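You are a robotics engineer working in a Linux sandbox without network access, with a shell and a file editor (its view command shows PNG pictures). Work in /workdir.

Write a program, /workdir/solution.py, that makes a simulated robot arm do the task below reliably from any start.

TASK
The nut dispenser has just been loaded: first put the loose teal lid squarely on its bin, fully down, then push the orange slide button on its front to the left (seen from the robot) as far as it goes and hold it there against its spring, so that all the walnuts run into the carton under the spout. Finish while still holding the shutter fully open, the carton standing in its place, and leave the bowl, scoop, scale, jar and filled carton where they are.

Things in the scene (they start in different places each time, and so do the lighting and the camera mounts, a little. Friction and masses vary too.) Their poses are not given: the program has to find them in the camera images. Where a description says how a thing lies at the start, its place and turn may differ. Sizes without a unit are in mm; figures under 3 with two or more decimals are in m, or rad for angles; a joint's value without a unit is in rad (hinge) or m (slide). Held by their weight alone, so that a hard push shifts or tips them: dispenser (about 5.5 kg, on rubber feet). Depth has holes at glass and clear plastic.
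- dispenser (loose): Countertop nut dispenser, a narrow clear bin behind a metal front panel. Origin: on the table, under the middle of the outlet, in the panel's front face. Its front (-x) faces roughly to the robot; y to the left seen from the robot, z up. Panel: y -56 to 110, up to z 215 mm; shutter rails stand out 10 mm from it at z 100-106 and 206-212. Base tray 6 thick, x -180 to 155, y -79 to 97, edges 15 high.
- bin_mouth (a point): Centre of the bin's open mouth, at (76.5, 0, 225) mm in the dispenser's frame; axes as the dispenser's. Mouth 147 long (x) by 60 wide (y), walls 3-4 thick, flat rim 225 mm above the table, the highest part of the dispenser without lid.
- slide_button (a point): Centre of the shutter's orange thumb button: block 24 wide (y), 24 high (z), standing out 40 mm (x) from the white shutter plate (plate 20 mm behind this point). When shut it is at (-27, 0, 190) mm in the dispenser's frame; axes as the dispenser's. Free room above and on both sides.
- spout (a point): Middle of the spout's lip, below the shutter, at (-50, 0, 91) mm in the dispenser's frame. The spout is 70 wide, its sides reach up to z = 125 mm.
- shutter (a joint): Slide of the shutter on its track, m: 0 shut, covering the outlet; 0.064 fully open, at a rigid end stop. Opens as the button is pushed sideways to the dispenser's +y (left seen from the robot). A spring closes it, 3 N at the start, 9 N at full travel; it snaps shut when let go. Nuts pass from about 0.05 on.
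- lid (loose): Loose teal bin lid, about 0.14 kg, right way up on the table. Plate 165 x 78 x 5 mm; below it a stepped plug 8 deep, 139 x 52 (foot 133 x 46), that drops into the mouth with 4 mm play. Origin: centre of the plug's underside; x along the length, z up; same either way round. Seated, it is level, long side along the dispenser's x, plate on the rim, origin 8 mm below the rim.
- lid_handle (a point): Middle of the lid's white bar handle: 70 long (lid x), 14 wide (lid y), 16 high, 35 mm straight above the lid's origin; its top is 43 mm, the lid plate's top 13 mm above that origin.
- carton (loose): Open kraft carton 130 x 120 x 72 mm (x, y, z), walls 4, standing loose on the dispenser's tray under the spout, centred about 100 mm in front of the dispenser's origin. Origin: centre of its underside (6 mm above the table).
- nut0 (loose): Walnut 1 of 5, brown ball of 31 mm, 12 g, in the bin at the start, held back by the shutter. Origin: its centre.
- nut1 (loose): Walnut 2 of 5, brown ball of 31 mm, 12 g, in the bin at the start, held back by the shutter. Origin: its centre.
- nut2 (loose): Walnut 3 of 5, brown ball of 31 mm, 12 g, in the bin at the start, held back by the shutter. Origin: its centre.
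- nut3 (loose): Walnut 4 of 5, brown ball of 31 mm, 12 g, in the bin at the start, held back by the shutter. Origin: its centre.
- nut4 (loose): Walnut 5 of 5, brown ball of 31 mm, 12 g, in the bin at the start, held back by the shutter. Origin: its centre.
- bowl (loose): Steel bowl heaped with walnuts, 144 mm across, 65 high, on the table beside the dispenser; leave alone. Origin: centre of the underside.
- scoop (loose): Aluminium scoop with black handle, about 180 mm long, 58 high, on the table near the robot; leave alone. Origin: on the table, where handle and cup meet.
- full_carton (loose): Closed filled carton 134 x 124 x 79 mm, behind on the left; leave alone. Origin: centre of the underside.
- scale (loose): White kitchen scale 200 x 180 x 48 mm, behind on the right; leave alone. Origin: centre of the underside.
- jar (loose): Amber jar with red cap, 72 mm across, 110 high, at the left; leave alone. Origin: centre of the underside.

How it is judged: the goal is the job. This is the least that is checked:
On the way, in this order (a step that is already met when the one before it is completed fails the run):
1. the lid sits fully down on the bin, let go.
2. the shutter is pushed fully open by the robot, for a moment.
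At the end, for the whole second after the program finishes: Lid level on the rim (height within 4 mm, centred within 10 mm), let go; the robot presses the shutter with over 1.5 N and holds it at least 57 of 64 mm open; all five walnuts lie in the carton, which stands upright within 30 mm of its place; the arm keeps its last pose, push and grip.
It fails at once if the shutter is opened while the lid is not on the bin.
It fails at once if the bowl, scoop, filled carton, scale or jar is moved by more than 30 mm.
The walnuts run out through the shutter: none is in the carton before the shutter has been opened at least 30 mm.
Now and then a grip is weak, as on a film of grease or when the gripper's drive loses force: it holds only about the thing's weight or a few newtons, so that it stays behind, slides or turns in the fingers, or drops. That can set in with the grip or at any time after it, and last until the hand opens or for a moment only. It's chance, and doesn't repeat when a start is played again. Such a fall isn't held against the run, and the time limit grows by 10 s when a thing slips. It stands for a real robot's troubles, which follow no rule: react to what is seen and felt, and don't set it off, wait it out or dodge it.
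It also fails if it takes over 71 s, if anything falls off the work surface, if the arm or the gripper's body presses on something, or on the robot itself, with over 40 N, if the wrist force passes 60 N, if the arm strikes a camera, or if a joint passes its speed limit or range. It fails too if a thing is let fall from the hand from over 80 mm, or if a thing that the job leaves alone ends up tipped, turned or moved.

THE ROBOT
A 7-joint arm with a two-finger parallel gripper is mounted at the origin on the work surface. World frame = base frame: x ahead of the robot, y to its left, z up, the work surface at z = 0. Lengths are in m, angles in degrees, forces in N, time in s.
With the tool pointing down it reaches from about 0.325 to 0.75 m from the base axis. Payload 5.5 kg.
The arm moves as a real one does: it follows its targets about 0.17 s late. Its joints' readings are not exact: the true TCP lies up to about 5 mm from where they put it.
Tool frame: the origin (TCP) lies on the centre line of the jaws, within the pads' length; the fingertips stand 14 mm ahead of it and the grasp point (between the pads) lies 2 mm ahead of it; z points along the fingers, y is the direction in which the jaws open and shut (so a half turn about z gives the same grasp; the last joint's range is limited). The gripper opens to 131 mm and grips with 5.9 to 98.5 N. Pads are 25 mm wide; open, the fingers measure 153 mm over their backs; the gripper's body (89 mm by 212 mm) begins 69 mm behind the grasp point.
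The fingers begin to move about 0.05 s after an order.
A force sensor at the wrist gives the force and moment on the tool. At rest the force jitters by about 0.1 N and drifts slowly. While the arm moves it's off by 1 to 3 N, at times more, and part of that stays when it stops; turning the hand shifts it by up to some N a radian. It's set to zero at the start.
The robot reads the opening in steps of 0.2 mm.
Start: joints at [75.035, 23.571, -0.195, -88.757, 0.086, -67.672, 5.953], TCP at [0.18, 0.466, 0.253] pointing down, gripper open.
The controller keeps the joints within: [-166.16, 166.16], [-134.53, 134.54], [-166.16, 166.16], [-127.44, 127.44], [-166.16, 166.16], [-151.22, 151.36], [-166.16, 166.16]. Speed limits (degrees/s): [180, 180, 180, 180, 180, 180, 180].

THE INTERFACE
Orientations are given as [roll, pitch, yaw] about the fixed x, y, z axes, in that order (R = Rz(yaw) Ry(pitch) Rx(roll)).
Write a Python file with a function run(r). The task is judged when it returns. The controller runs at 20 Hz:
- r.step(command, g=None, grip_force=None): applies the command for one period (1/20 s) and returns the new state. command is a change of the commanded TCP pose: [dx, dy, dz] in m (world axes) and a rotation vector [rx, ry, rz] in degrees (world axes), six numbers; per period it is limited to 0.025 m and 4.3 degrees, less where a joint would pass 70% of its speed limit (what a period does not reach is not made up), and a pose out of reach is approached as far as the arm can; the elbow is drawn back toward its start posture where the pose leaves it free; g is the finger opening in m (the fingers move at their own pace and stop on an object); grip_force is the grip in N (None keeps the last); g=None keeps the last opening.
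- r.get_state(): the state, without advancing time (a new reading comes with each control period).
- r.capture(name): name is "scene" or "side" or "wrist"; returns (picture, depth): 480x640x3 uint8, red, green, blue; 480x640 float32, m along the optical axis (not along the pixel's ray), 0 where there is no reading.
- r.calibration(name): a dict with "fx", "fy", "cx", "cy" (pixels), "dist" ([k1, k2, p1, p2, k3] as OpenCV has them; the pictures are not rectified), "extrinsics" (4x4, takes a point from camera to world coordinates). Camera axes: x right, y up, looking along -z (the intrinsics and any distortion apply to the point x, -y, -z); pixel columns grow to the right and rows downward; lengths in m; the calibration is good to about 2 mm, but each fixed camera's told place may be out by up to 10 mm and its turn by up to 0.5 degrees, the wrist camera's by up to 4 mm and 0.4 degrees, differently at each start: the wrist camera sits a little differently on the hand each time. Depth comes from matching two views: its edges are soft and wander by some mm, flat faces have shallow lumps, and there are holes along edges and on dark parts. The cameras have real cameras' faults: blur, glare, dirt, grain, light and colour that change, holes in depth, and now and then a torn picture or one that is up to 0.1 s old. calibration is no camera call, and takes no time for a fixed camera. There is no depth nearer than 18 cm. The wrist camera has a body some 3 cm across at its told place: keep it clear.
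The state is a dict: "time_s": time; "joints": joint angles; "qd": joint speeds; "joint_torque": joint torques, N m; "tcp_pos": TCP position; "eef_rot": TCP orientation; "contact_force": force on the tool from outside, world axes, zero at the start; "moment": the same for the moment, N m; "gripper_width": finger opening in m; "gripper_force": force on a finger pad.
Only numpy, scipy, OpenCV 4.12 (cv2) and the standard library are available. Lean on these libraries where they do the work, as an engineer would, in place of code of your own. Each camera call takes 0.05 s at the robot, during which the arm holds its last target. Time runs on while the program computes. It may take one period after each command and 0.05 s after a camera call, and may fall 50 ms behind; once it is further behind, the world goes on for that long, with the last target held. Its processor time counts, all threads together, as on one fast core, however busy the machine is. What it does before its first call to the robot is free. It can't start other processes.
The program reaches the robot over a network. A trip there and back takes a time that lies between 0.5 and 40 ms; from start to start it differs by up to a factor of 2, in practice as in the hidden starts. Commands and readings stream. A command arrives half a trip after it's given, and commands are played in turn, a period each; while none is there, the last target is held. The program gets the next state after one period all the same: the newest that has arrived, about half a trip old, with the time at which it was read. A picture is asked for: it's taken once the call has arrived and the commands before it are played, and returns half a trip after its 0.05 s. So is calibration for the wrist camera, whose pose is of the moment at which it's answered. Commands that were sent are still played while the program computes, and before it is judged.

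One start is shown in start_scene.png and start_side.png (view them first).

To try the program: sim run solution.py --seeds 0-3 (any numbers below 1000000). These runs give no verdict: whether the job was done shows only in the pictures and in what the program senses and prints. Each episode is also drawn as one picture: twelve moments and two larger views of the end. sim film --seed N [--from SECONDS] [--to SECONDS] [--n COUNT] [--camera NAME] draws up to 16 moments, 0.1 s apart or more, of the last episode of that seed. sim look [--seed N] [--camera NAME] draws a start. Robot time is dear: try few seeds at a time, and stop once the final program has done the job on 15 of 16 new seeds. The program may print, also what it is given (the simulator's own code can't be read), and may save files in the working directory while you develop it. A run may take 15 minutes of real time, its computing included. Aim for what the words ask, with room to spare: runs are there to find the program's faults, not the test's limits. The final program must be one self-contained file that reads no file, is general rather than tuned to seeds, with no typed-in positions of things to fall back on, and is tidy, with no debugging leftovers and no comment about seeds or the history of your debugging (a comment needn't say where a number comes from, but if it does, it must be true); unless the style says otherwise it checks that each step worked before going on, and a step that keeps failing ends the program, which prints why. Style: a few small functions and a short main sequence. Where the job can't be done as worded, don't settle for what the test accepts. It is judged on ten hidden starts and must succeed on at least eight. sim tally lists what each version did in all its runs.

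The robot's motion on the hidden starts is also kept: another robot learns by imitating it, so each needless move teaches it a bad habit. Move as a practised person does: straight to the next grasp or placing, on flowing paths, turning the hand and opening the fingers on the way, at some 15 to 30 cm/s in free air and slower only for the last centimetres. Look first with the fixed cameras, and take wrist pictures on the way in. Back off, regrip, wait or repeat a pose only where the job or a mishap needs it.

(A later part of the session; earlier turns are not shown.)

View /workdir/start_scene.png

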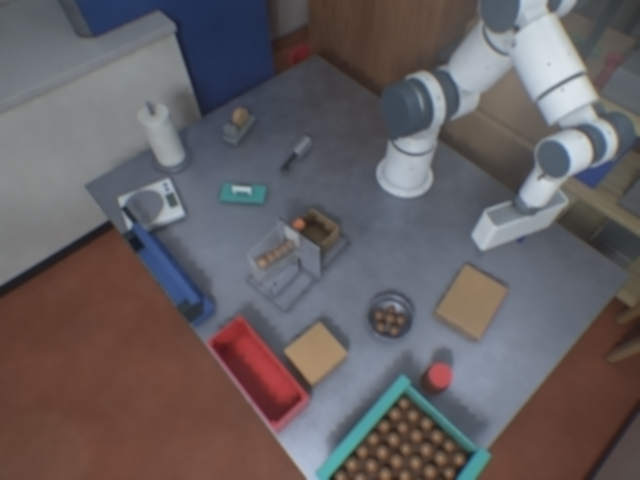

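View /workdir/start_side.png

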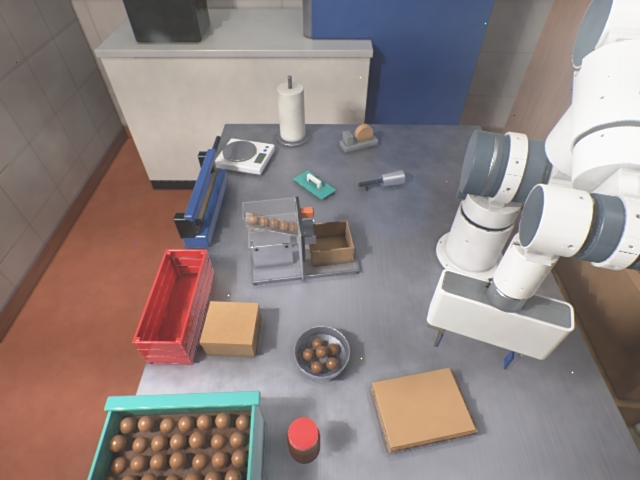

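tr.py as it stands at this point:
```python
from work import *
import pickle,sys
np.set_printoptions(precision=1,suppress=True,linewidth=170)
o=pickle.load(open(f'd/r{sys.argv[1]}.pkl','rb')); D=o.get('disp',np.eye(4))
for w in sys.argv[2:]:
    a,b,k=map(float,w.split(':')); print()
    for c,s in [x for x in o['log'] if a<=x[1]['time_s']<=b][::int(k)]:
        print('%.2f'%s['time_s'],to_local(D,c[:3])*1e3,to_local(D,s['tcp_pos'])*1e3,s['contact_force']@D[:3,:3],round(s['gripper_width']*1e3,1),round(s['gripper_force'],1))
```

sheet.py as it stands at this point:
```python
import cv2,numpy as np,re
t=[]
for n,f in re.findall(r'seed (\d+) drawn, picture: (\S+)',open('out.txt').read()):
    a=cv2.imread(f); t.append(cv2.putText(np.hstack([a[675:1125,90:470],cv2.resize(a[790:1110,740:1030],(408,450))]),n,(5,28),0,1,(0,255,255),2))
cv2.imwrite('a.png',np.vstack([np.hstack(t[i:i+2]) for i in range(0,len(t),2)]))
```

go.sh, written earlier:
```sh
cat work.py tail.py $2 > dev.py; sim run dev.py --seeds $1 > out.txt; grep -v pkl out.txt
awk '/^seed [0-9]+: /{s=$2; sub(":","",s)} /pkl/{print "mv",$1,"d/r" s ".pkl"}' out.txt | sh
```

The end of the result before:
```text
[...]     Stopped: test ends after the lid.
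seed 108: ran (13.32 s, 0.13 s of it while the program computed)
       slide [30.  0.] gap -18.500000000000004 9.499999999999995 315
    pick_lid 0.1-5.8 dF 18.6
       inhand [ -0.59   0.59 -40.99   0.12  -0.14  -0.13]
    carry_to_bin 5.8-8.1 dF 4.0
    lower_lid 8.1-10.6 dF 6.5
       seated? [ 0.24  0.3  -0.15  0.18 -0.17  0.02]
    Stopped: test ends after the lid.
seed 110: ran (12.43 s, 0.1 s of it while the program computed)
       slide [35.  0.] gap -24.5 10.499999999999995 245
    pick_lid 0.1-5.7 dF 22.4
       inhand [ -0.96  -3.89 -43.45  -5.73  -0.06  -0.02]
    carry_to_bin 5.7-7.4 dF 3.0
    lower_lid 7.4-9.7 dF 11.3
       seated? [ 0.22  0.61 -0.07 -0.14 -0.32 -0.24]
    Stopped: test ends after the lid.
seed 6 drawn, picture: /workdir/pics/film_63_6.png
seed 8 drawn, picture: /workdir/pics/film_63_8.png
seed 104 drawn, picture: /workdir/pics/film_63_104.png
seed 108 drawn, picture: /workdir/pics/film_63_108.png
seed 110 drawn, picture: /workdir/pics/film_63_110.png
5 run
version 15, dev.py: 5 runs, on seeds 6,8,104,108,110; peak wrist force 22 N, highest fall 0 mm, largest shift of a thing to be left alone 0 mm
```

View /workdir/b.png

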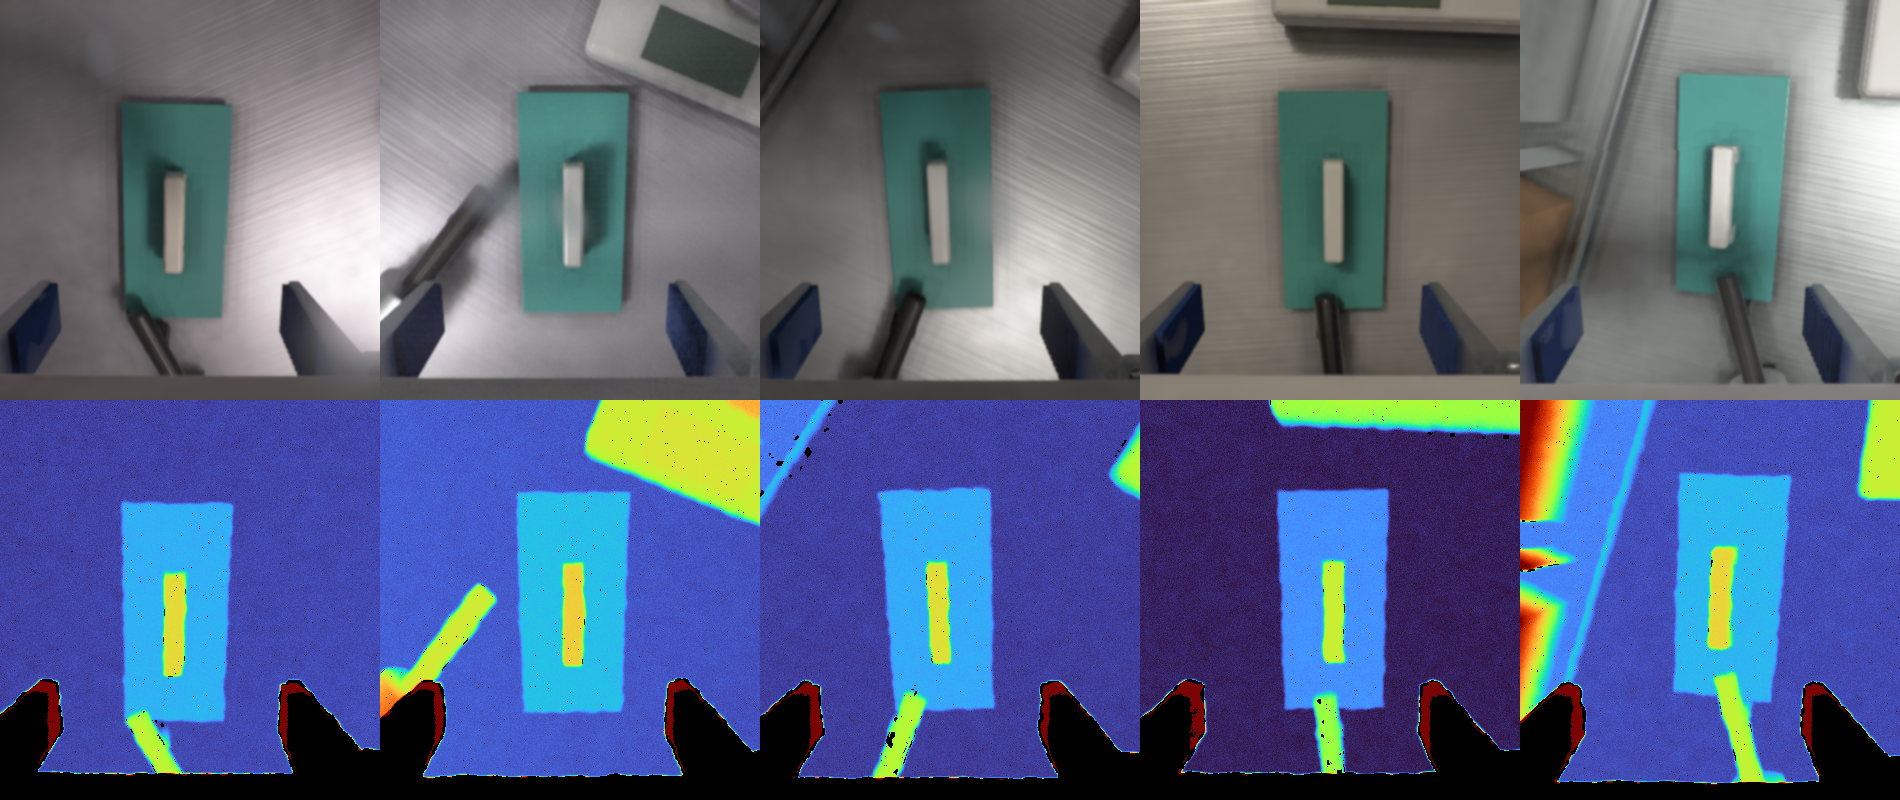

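```bash
cd /workdir; python3 - <<'E'
s=open('work.py').read()
def rep(a,b):
    global s
    assert a in s,a
    s=s.replace(a,b)
rep('''        route = [pose(*share * slide, 0.003) @ arm.target for share in (0.2, 1)]
        require(arm.glide(route, slow=(1, 0.08), watch=check_grip), "the lid does not slide free")
''','''        arm.nudge([0, 0, 0.003])
        require(arm.glide([pose(*slide) @ arm.target], slow=(1, 0.08), watch=check_grip, max_jolt=30),
                "the lid does not slide free")
''')
rep("np.mgrid[-7:8, -7:8]","np.mgrid[-8:9, -8:9]"); rep("(gap < 0.05)","(gap < 0.06)")
open('work.py','w').write(s)
E
sh go.sh 108,110 f4.py | grep -v -e fit -e printed; sim tally | tail -1; python3 tr.py 108 5.1:6.4:1
```

```text
seed 108: ran (13.36 s, 0.12 s of it while the program computed)
  peaks (forces smoothed over 0.04 s; joint_speed as a share of its limit): {'wrist_N': 12.68, 'joint_speed': 0.23}
       slide [30.  0.] gap -18.500000000000004 9.499999999999995 393
    pick_lid 0.1-5.9 dF 14.4
       inhand [ -0.63   0.62 -40.92   0.23   0.01  -0.16]
    carry_to_bin 5.9-8.1 dF 4.3
    lower_lid 8.1-10.6 dF 7.5
       seated? [ 0.25  0.3   0.21  0.16 -0.    0.08]
    Stopped: test ends after the lid.
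seed 110: ran (12.57 s, 0.09 s of it while the program computed)
  peaks (forces smoothed over 0.04 s; joint_speed as a share of its limit): {'wrist_N': 14.89, 'joint_speed': 0.25}
       slide [40.  0.] gap -24.5 15.5 387
    pick_lid 0.1-5.7 dF 16.7
       inhand [ -0.78   1.95 -47.22   2.83   0.03   0.21]
    carry_to_bin 5.7-7.5 dF 5.2
    lower_lid 7.5-9.9 dF 9.9
       seated? [ 0.05  0.56  0.   -0.07 -0.04  0.01]
    Stopped: test ends after the lid.
seed 108 drawn, picture: /workdir/pics/film_65_108.png
seed 110 drawn, picture: /workdir/pics/film_65_110.png
2 run
version 16, dev.py: 2 runs, on seeds 108,110; peak wrist force 15 N, highest fall 0 mm, largest shift of a thing to be left alone 0 mm

5.12 [ -12.  -307.2   40.7] [ -11.8 -306.7   42.6] [ 1.8 -2.1 -0.8] 52.3 0.0
5.17 [ -12.  -307.2   41. ] [ -12.  -306.6   41. ] [ 1.6 -1.7 -0.9] 44.0 0.0
5.22 [ -12.  -307.2   41.3] [ -11.9 -306.7   40.6] [ 1.7 -1.6 -0.3] 33.3 0.0
5.28 [ -12.  -307.2   41.6] [ -11.8 -306.9   40.3] [ 1.8 -1.8  0.2] 22.0 0.0
5.33 [ -12.  -307.2   41.9] [ -12.  -307.    39.8] [ 1.  -0.7  4.7] 13.9 25.0
5.38 [ -12.  -307.2   44.9] [ -11.9 -307.    39.8] [ 1.8 -0.8  9.5] 13.9 25.0
5.42 [ -11.2 -307.1   44.9] [ -11.9 -307.    39.8] [ 1.5  0.2 14.5] 13.9 25.0
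5.47 [  -8.7 -307.1   44.9] [ -11.9 -307.    39.8] [ 1.9 -1.6  5.1] 13.9 25.0
5.53 [  -4.9 -307.    44.9] [ -11.9 -306.9   39.9] [ 1.3 -2.2 -0.9] 13.9 25.0
5.58 [  -0.9 -306.8   44.9] [ -11.8 -306.6   40. ] [ 2.5 -2.1 -1.1] 13.9 25.0
5.62 [   3.  -306.7   44.9] [ -11.9 -305.7   40.1] [ 0.2 -1.7 -0.4] 13.9 25.0
5.67 [   6.9 -306.6   44.9] [  -9.1 -305.3   41.3] [ 0.6 -1.8 -3.3] 13.9 25.0
5.72 [  10.8 -306.5   44.9] [  -3.5 -305.7   44. ] [ 1.  -1.4 -2.7] 13.9 25.0
5.78 [  14.6 -306.4   44.9] [   2.7 -306.6   46.5] [ 2.4 -2.5  0. ] 13.9 25.0
5.83 [  17.1 -306.3   44.9] [   7.2 -306.7   47.1] [ 2.3 -1.9 -0.6] 13.9 25.0
5.88 [  18.  -306.3   44.9] [  10.4 -306.3   46.5] [ 2.5 -1.9 -2.1] 13.9 25.0
5.92 [  18.  -306.3   46.4] [  13.3 -305.8   45.5] [ 2.1 -1.7 -1.8] 13.9 25.0
5.97 [  18.  -306.3   48.5] [  15.5 -305.4   44.7] [ 2.3 -1.4 -2.1] 13.9 25.0
6.03 [  18.  -306.3   52.6] [  16.5 -305.1   44.5] [ 2.3 -1.5 -2.4] 13.9 25.0
6.08 [  17.9 -306.3   58.7] [  16.7 -305.2   45.2] [ 1.7 -1.4 -1.8] 13.9 25.0
6.12 [  17.9 -306.3   66.3] [  16.3 -305.4   45.9] [ 2.4 -2.5 -1.9] 13.9 25.0
6.17 [  17.9 -306.3   75.8] [  14.6 -304.6   47. ] [ 1.1 -1.6 -3.8] 13.9 25.0
6.22 [  17.9 -306.3   86.9] [  13.9 -304.2   51.7] [ 0.7 -1.1 -4.6] 13.9 25.0
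6.28 [  17.9 -306.3   99.7] [  14.9 -304.6   59.8] [ 2.5 -1.2 -3.5] 13.9 25.0
6.33 [  17.9 -306.3  113.5] [  16.1 -305.3   70.1] [ 2.3 -1.5 -3.4] 13.9 25.0
6.38 [  17.9 -306.3  127.4] [  16.8 -305.7   81.5] [ 2.4 -1.9 -2.7] 13.9 25.0
```

```bash
cd /workdir; grep -v '#DBG' work.py > solution.py; sim run solution.py --seeds 200-207 | tee out.txt | grep -v -e drawn -e printed; python3 sheet.py; sim tally | tail -1
```

View /workdir/a.png

```text
seed 200: ran (15.4 s, 0.11 s of it while the program computed)
  peaks (forces smoothed over 0.04 s; joint_speed as a share of its limit): {'wrist_N': 22.96, 'joint_speed': 0.23}
    Done: the lid is on, the shutter is held open and the bin looks empty.
seed 201: ran (16.36 s, 0.11 s of it while the program computed)
  peaks (forces smoothed over 0.04 s; joint_speed as a share of its limit): {'wrist_N': 17.08, 'joint_speed': 0.28}
    Done: the lid is on, the shutter is held open and the bin looks empty.
seed 202: ran (15.67 s, 0.12 s of it while the program computed)
  peaks (forces smoothed over 0.04 s; joint_speed as a share of its limit): {'wrist_N': 20.4, 'joint_speed': 0.2}
    Done: the lid is on, the shutter is held open and the bin looks empty.
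seed 203: ran (15.58 s, 0.1 s of it while the program computed)
  peaks (forces smoothed over 0.04 s; joint_speed as a share of its limit): {'wrist_N': 16.92, 'joint_speed': 0.25}
    Done: the lid is on, the shutter is held open and the bin looks empty.
seed 204: ran (15.27 s, 0.12 s of it while the program computed)
  peaks (forces smoothed over 0.04 s; joint_speed as a share of its limit): {'wrist_N': 16.78, 'joint_speed': 0.28}
    Done: the lid is on, the shutter is held open and the bin looks empty.
seed 205: ran (17.67 s, 0.12 s of it while the program computed)
  peaks (forces smoothed over 0.04 s; joint_speed as a share of its limit): {'wrist_N': 16.99, 'joint_speed': 0.26}
    Done: the lid is on, the shutter is held open and the bin looks empty.
seed 206: ran (15.12 s, 0.11 s of it while the program computed)
  peaks (forces smoothed over 0.04 s; joint_speed as a share of its limit): {'wrist_N': 18.52, 'joint_speed': 0.28}
    Done: the lid is on, the shutter is held open and the bin looks empty.
seed 207: ran (15.62 s, 0.12 s of it while the program computed)
  peaks (forces smoothed over 0.04 s; joint_speed as a share of its limit): {'wrist_N': 15.02, 'joint_speed': 0.24}
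    Done: the lid is on, the shutter is held open and the bin looks empty.
8 run
version 17, solution.py as it stands: 8 runs, on seeds 200-207; peak wrist force 23 N, highest fall 67 mm, largest shift of a thing to be left alone 7 mm
```

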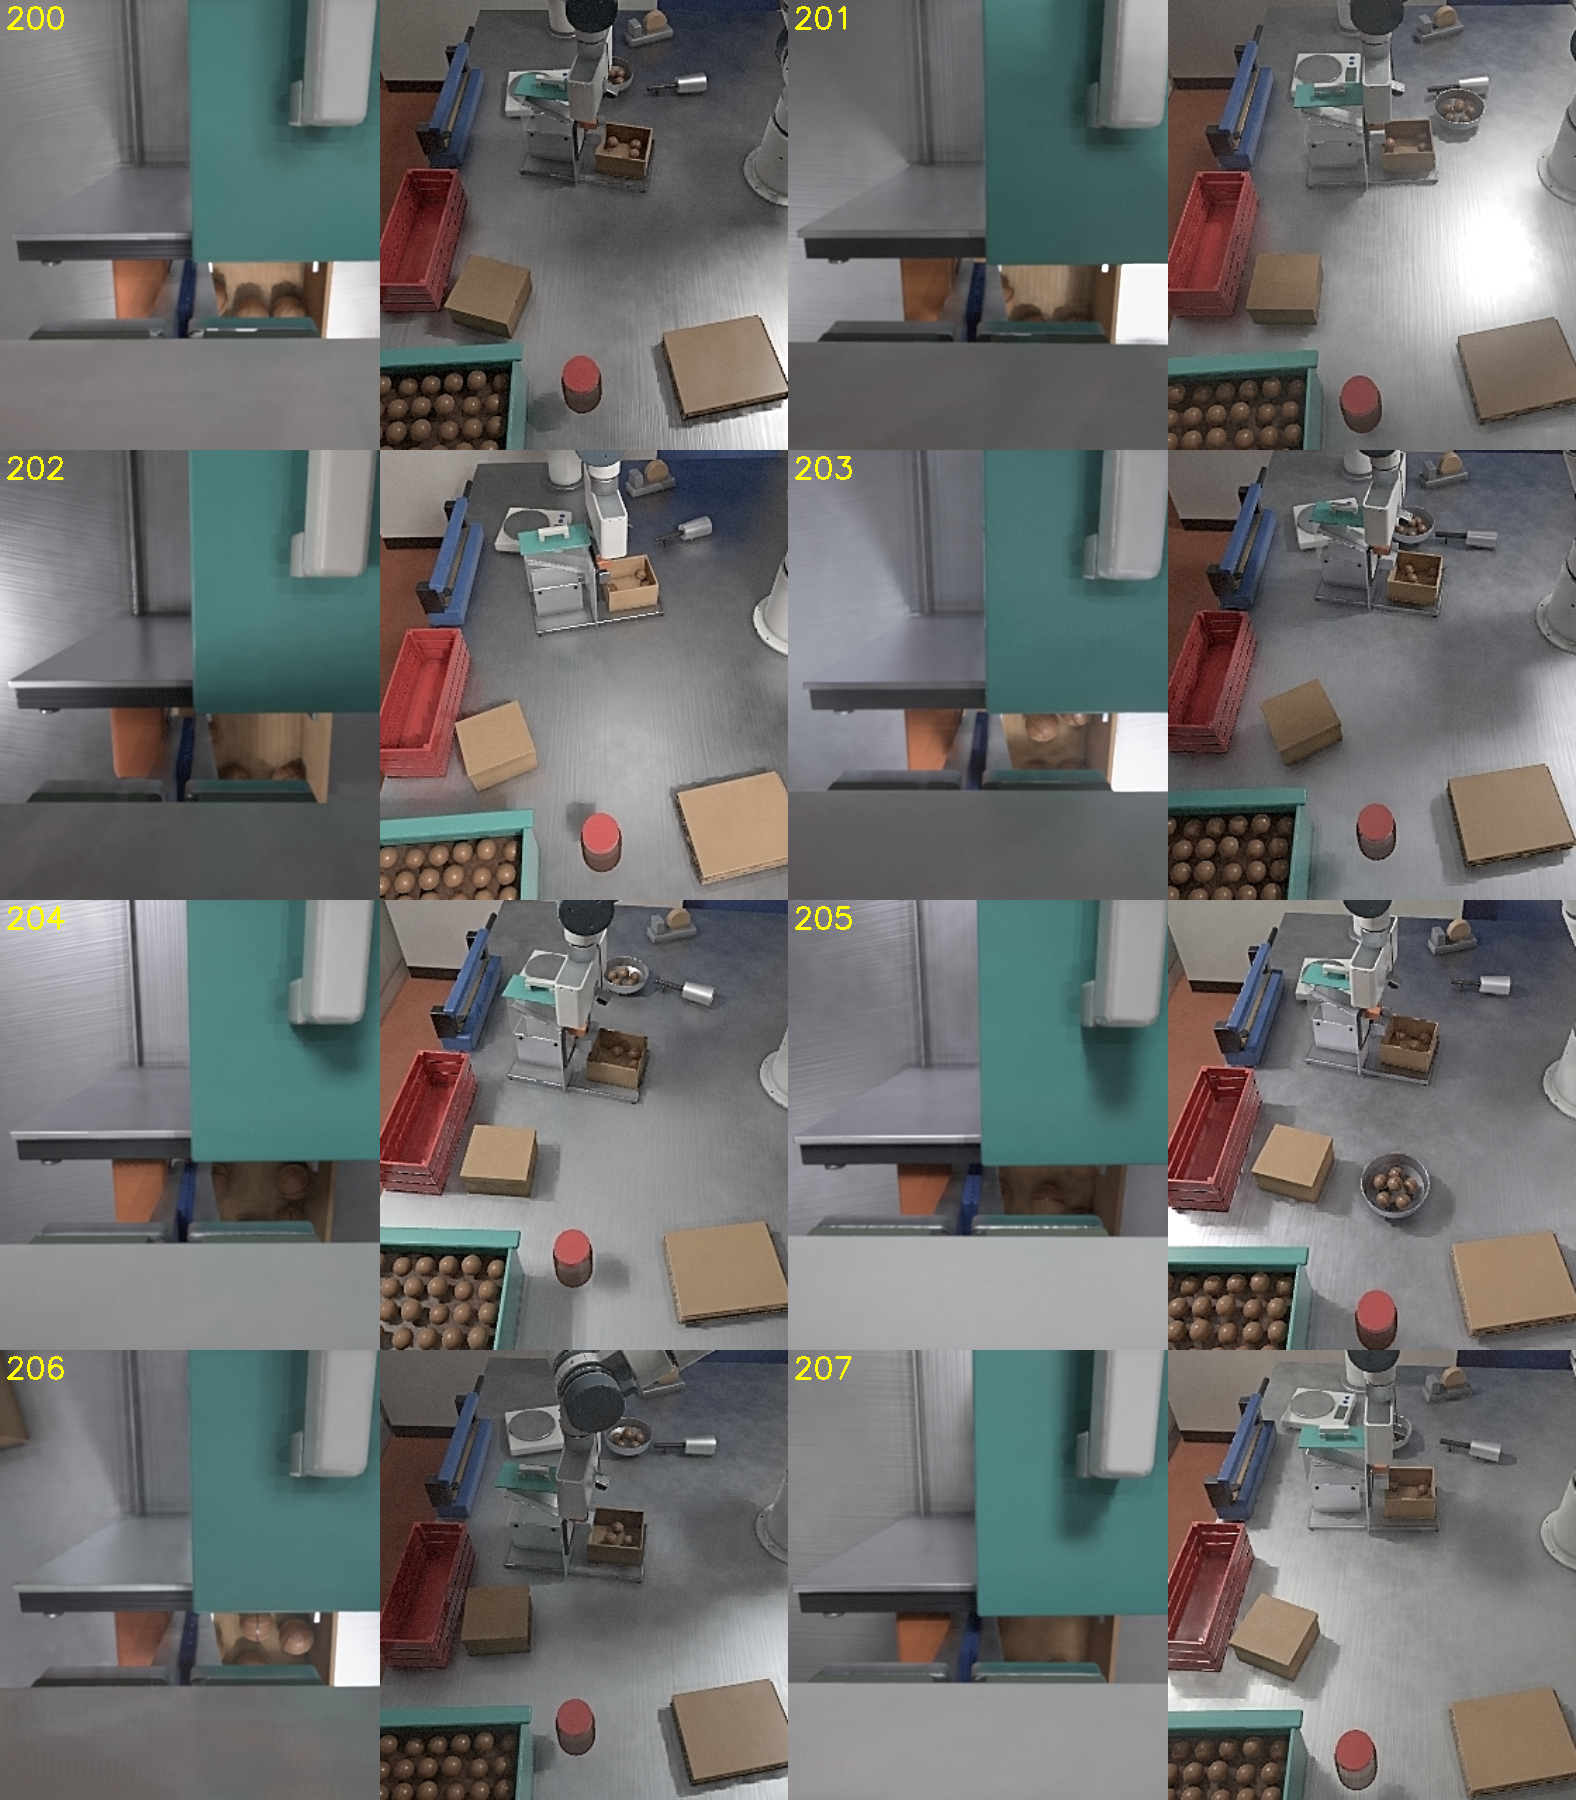

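```bash
cd /workdir; python3 - <<'E'
from work import *
import pickle
o=pickle.load(open('d/r14.pkl','rb')); a,b=[cv2.cvtColor(o['pics'][k][2],cv2.COLOR_RGB2GRAY)[150:310,200:430] for k in (0,-2)]
cv2.imwrite('b.png',cv2.resize(np.dstack([b,b,a]),None,fx=5,fy=5,interpolation=cv2.INTER_CUBIC))
E
sim run solution.py --seeds 208-215 | tee out.txt | grep -v -e drawn -e printed; python3 sheet.py; sim tally | tail -1; grep -n -i -e dbg -e seed -e 'open(' solution.py
```

View /workdir/a.png

View /workdir/b.png

```text
seed 208: ran (17.92 s, 0.12 s of it while the program computed)
  peaks (forces smoothed over 0.04 s; joint_speed as a share of its limit): {'wrist_N': 23.73, 'joint_speed': 0.26}
    Done: the lid is on, the shutter is held open and the bin looks empty.
seed 209: ran (18.51 s, 0.12 s of it while the program computed)
  peaks (forces smoothed over 0.04 s; joint_speed as a share of its limit): {'wrist_N': 24.11, 'joint_speed': 0.26}
    Done: the lid is on, the shutter is held open and the bin looks empty.
seed 210: ran (16.83 s, 0.12 s of it while the program computed)
  peaks (forces smoothed over 0.04 s; joint_speed as a share of its limit): {'wrist_N': 24.02, 'joint_speed': 0.26}
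    Done: the lid is on, the shutter is held open and the bin looks empty.
seed 211: ran (15.26 s, 0.09 s of it while the program computed)
  peaks (forces smoothed over 0.04 s; joint_speed as a share of its limit): {'wrist_N': 16.32, 'joint_speed': 0.21}
    Done: the lid is on, the shutter is held open and the bin looks empty.
seed 212: ran (18.17 s, 0.11 s of it while the program computed)
  peaks (forces smoothed over 0.04 s; joint_speed as a share of its limit): {'wrist_N': 19.99, 'joint_speed': 0.24}
    Done: the lid is on, the shutter is held open and the bin looks empty.
seed 213: ran (15.3 s, 0.11 s of it while the program computed)
  peaks (forces smoothed over 0.04 s; joint_speed as a share of its limit): {'wrist_N': 18.06, 'joint_speed': 0.25}
    Done: the lid is on, the shutter is held open and the bin looks empty.
seed 214: ran (15.09 s, 0.09 s of it while the program computed)
  peaks (forces smoothed over 0.04 s; joint_speed as a share of its limit): {'wrist_N': 15.49, 'joint_speed': 0.22}
    Done: the lid is on, the shutter is held open and the bin looks empty.
seed 215: ran (16.92 s, 0.12 s of it while the program computed)
  peaks (forces smoothed over 0.04 s; joint_speed as a share of its limit): {'wrist_N': 19.22, 'joint_speed': 0.23}
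    Done: the lid is on, the shutter is held open and the bin looks empty.
8 run
version 17, solution.py as it stands: 16 runs, on seeds 200-215; peak wrist force 24 N, highest fall 67 mm, largest shift of a thing to be left alone 7 mm
```

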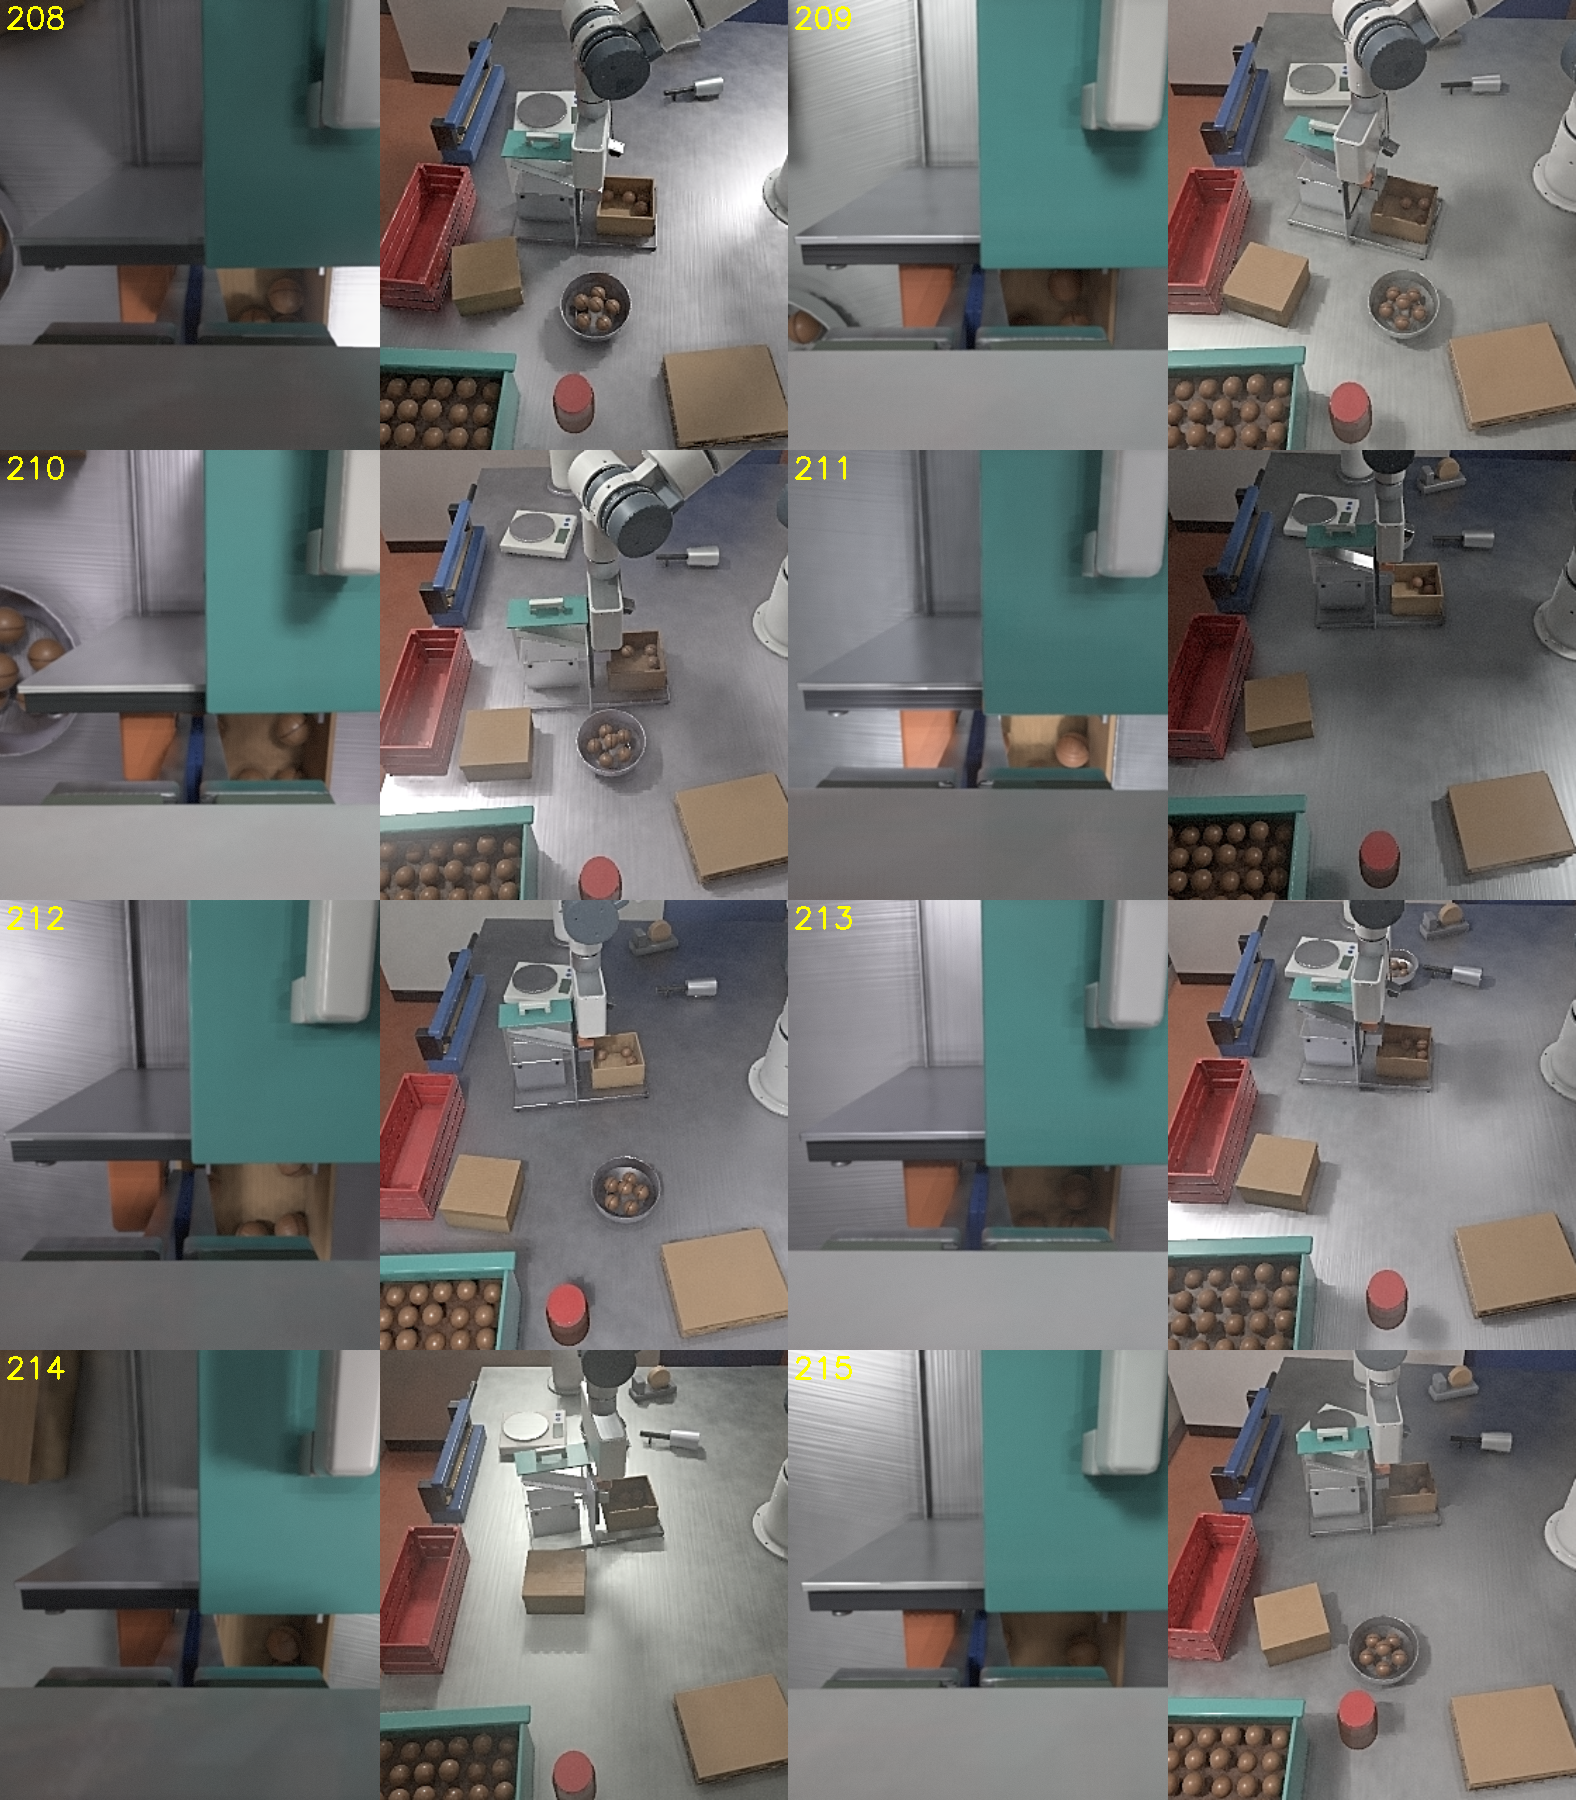

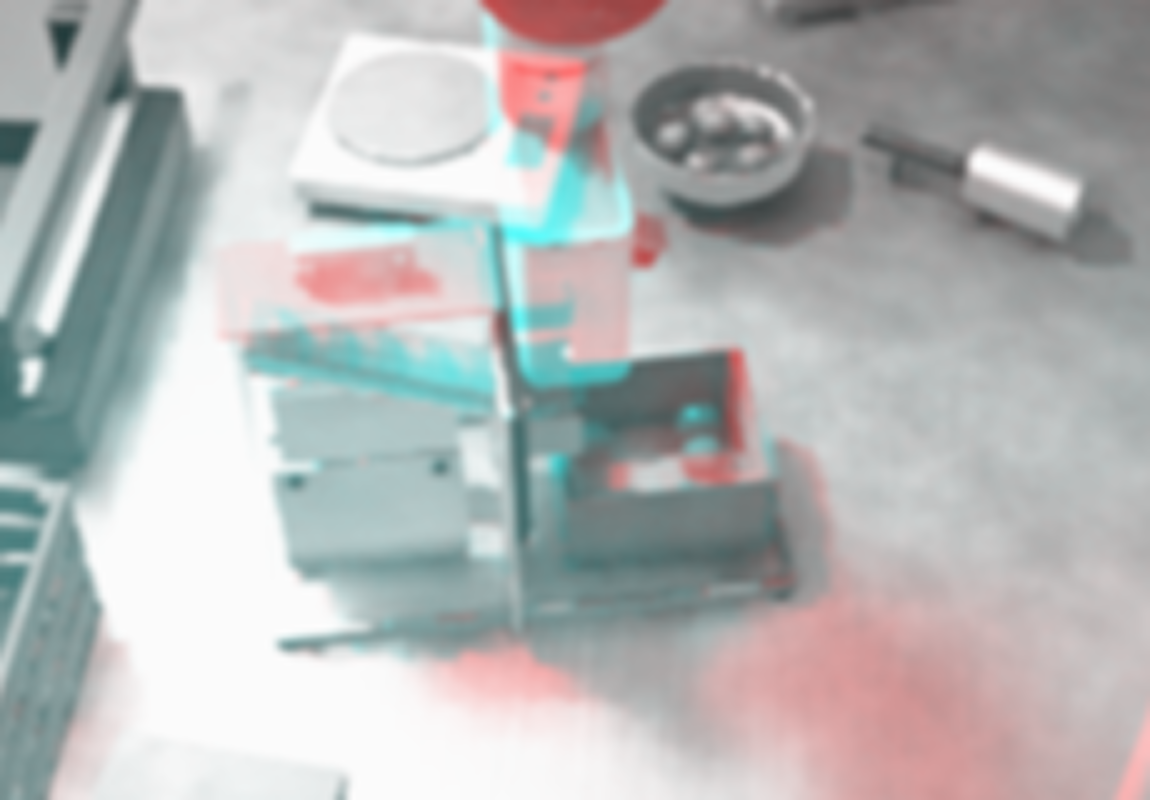

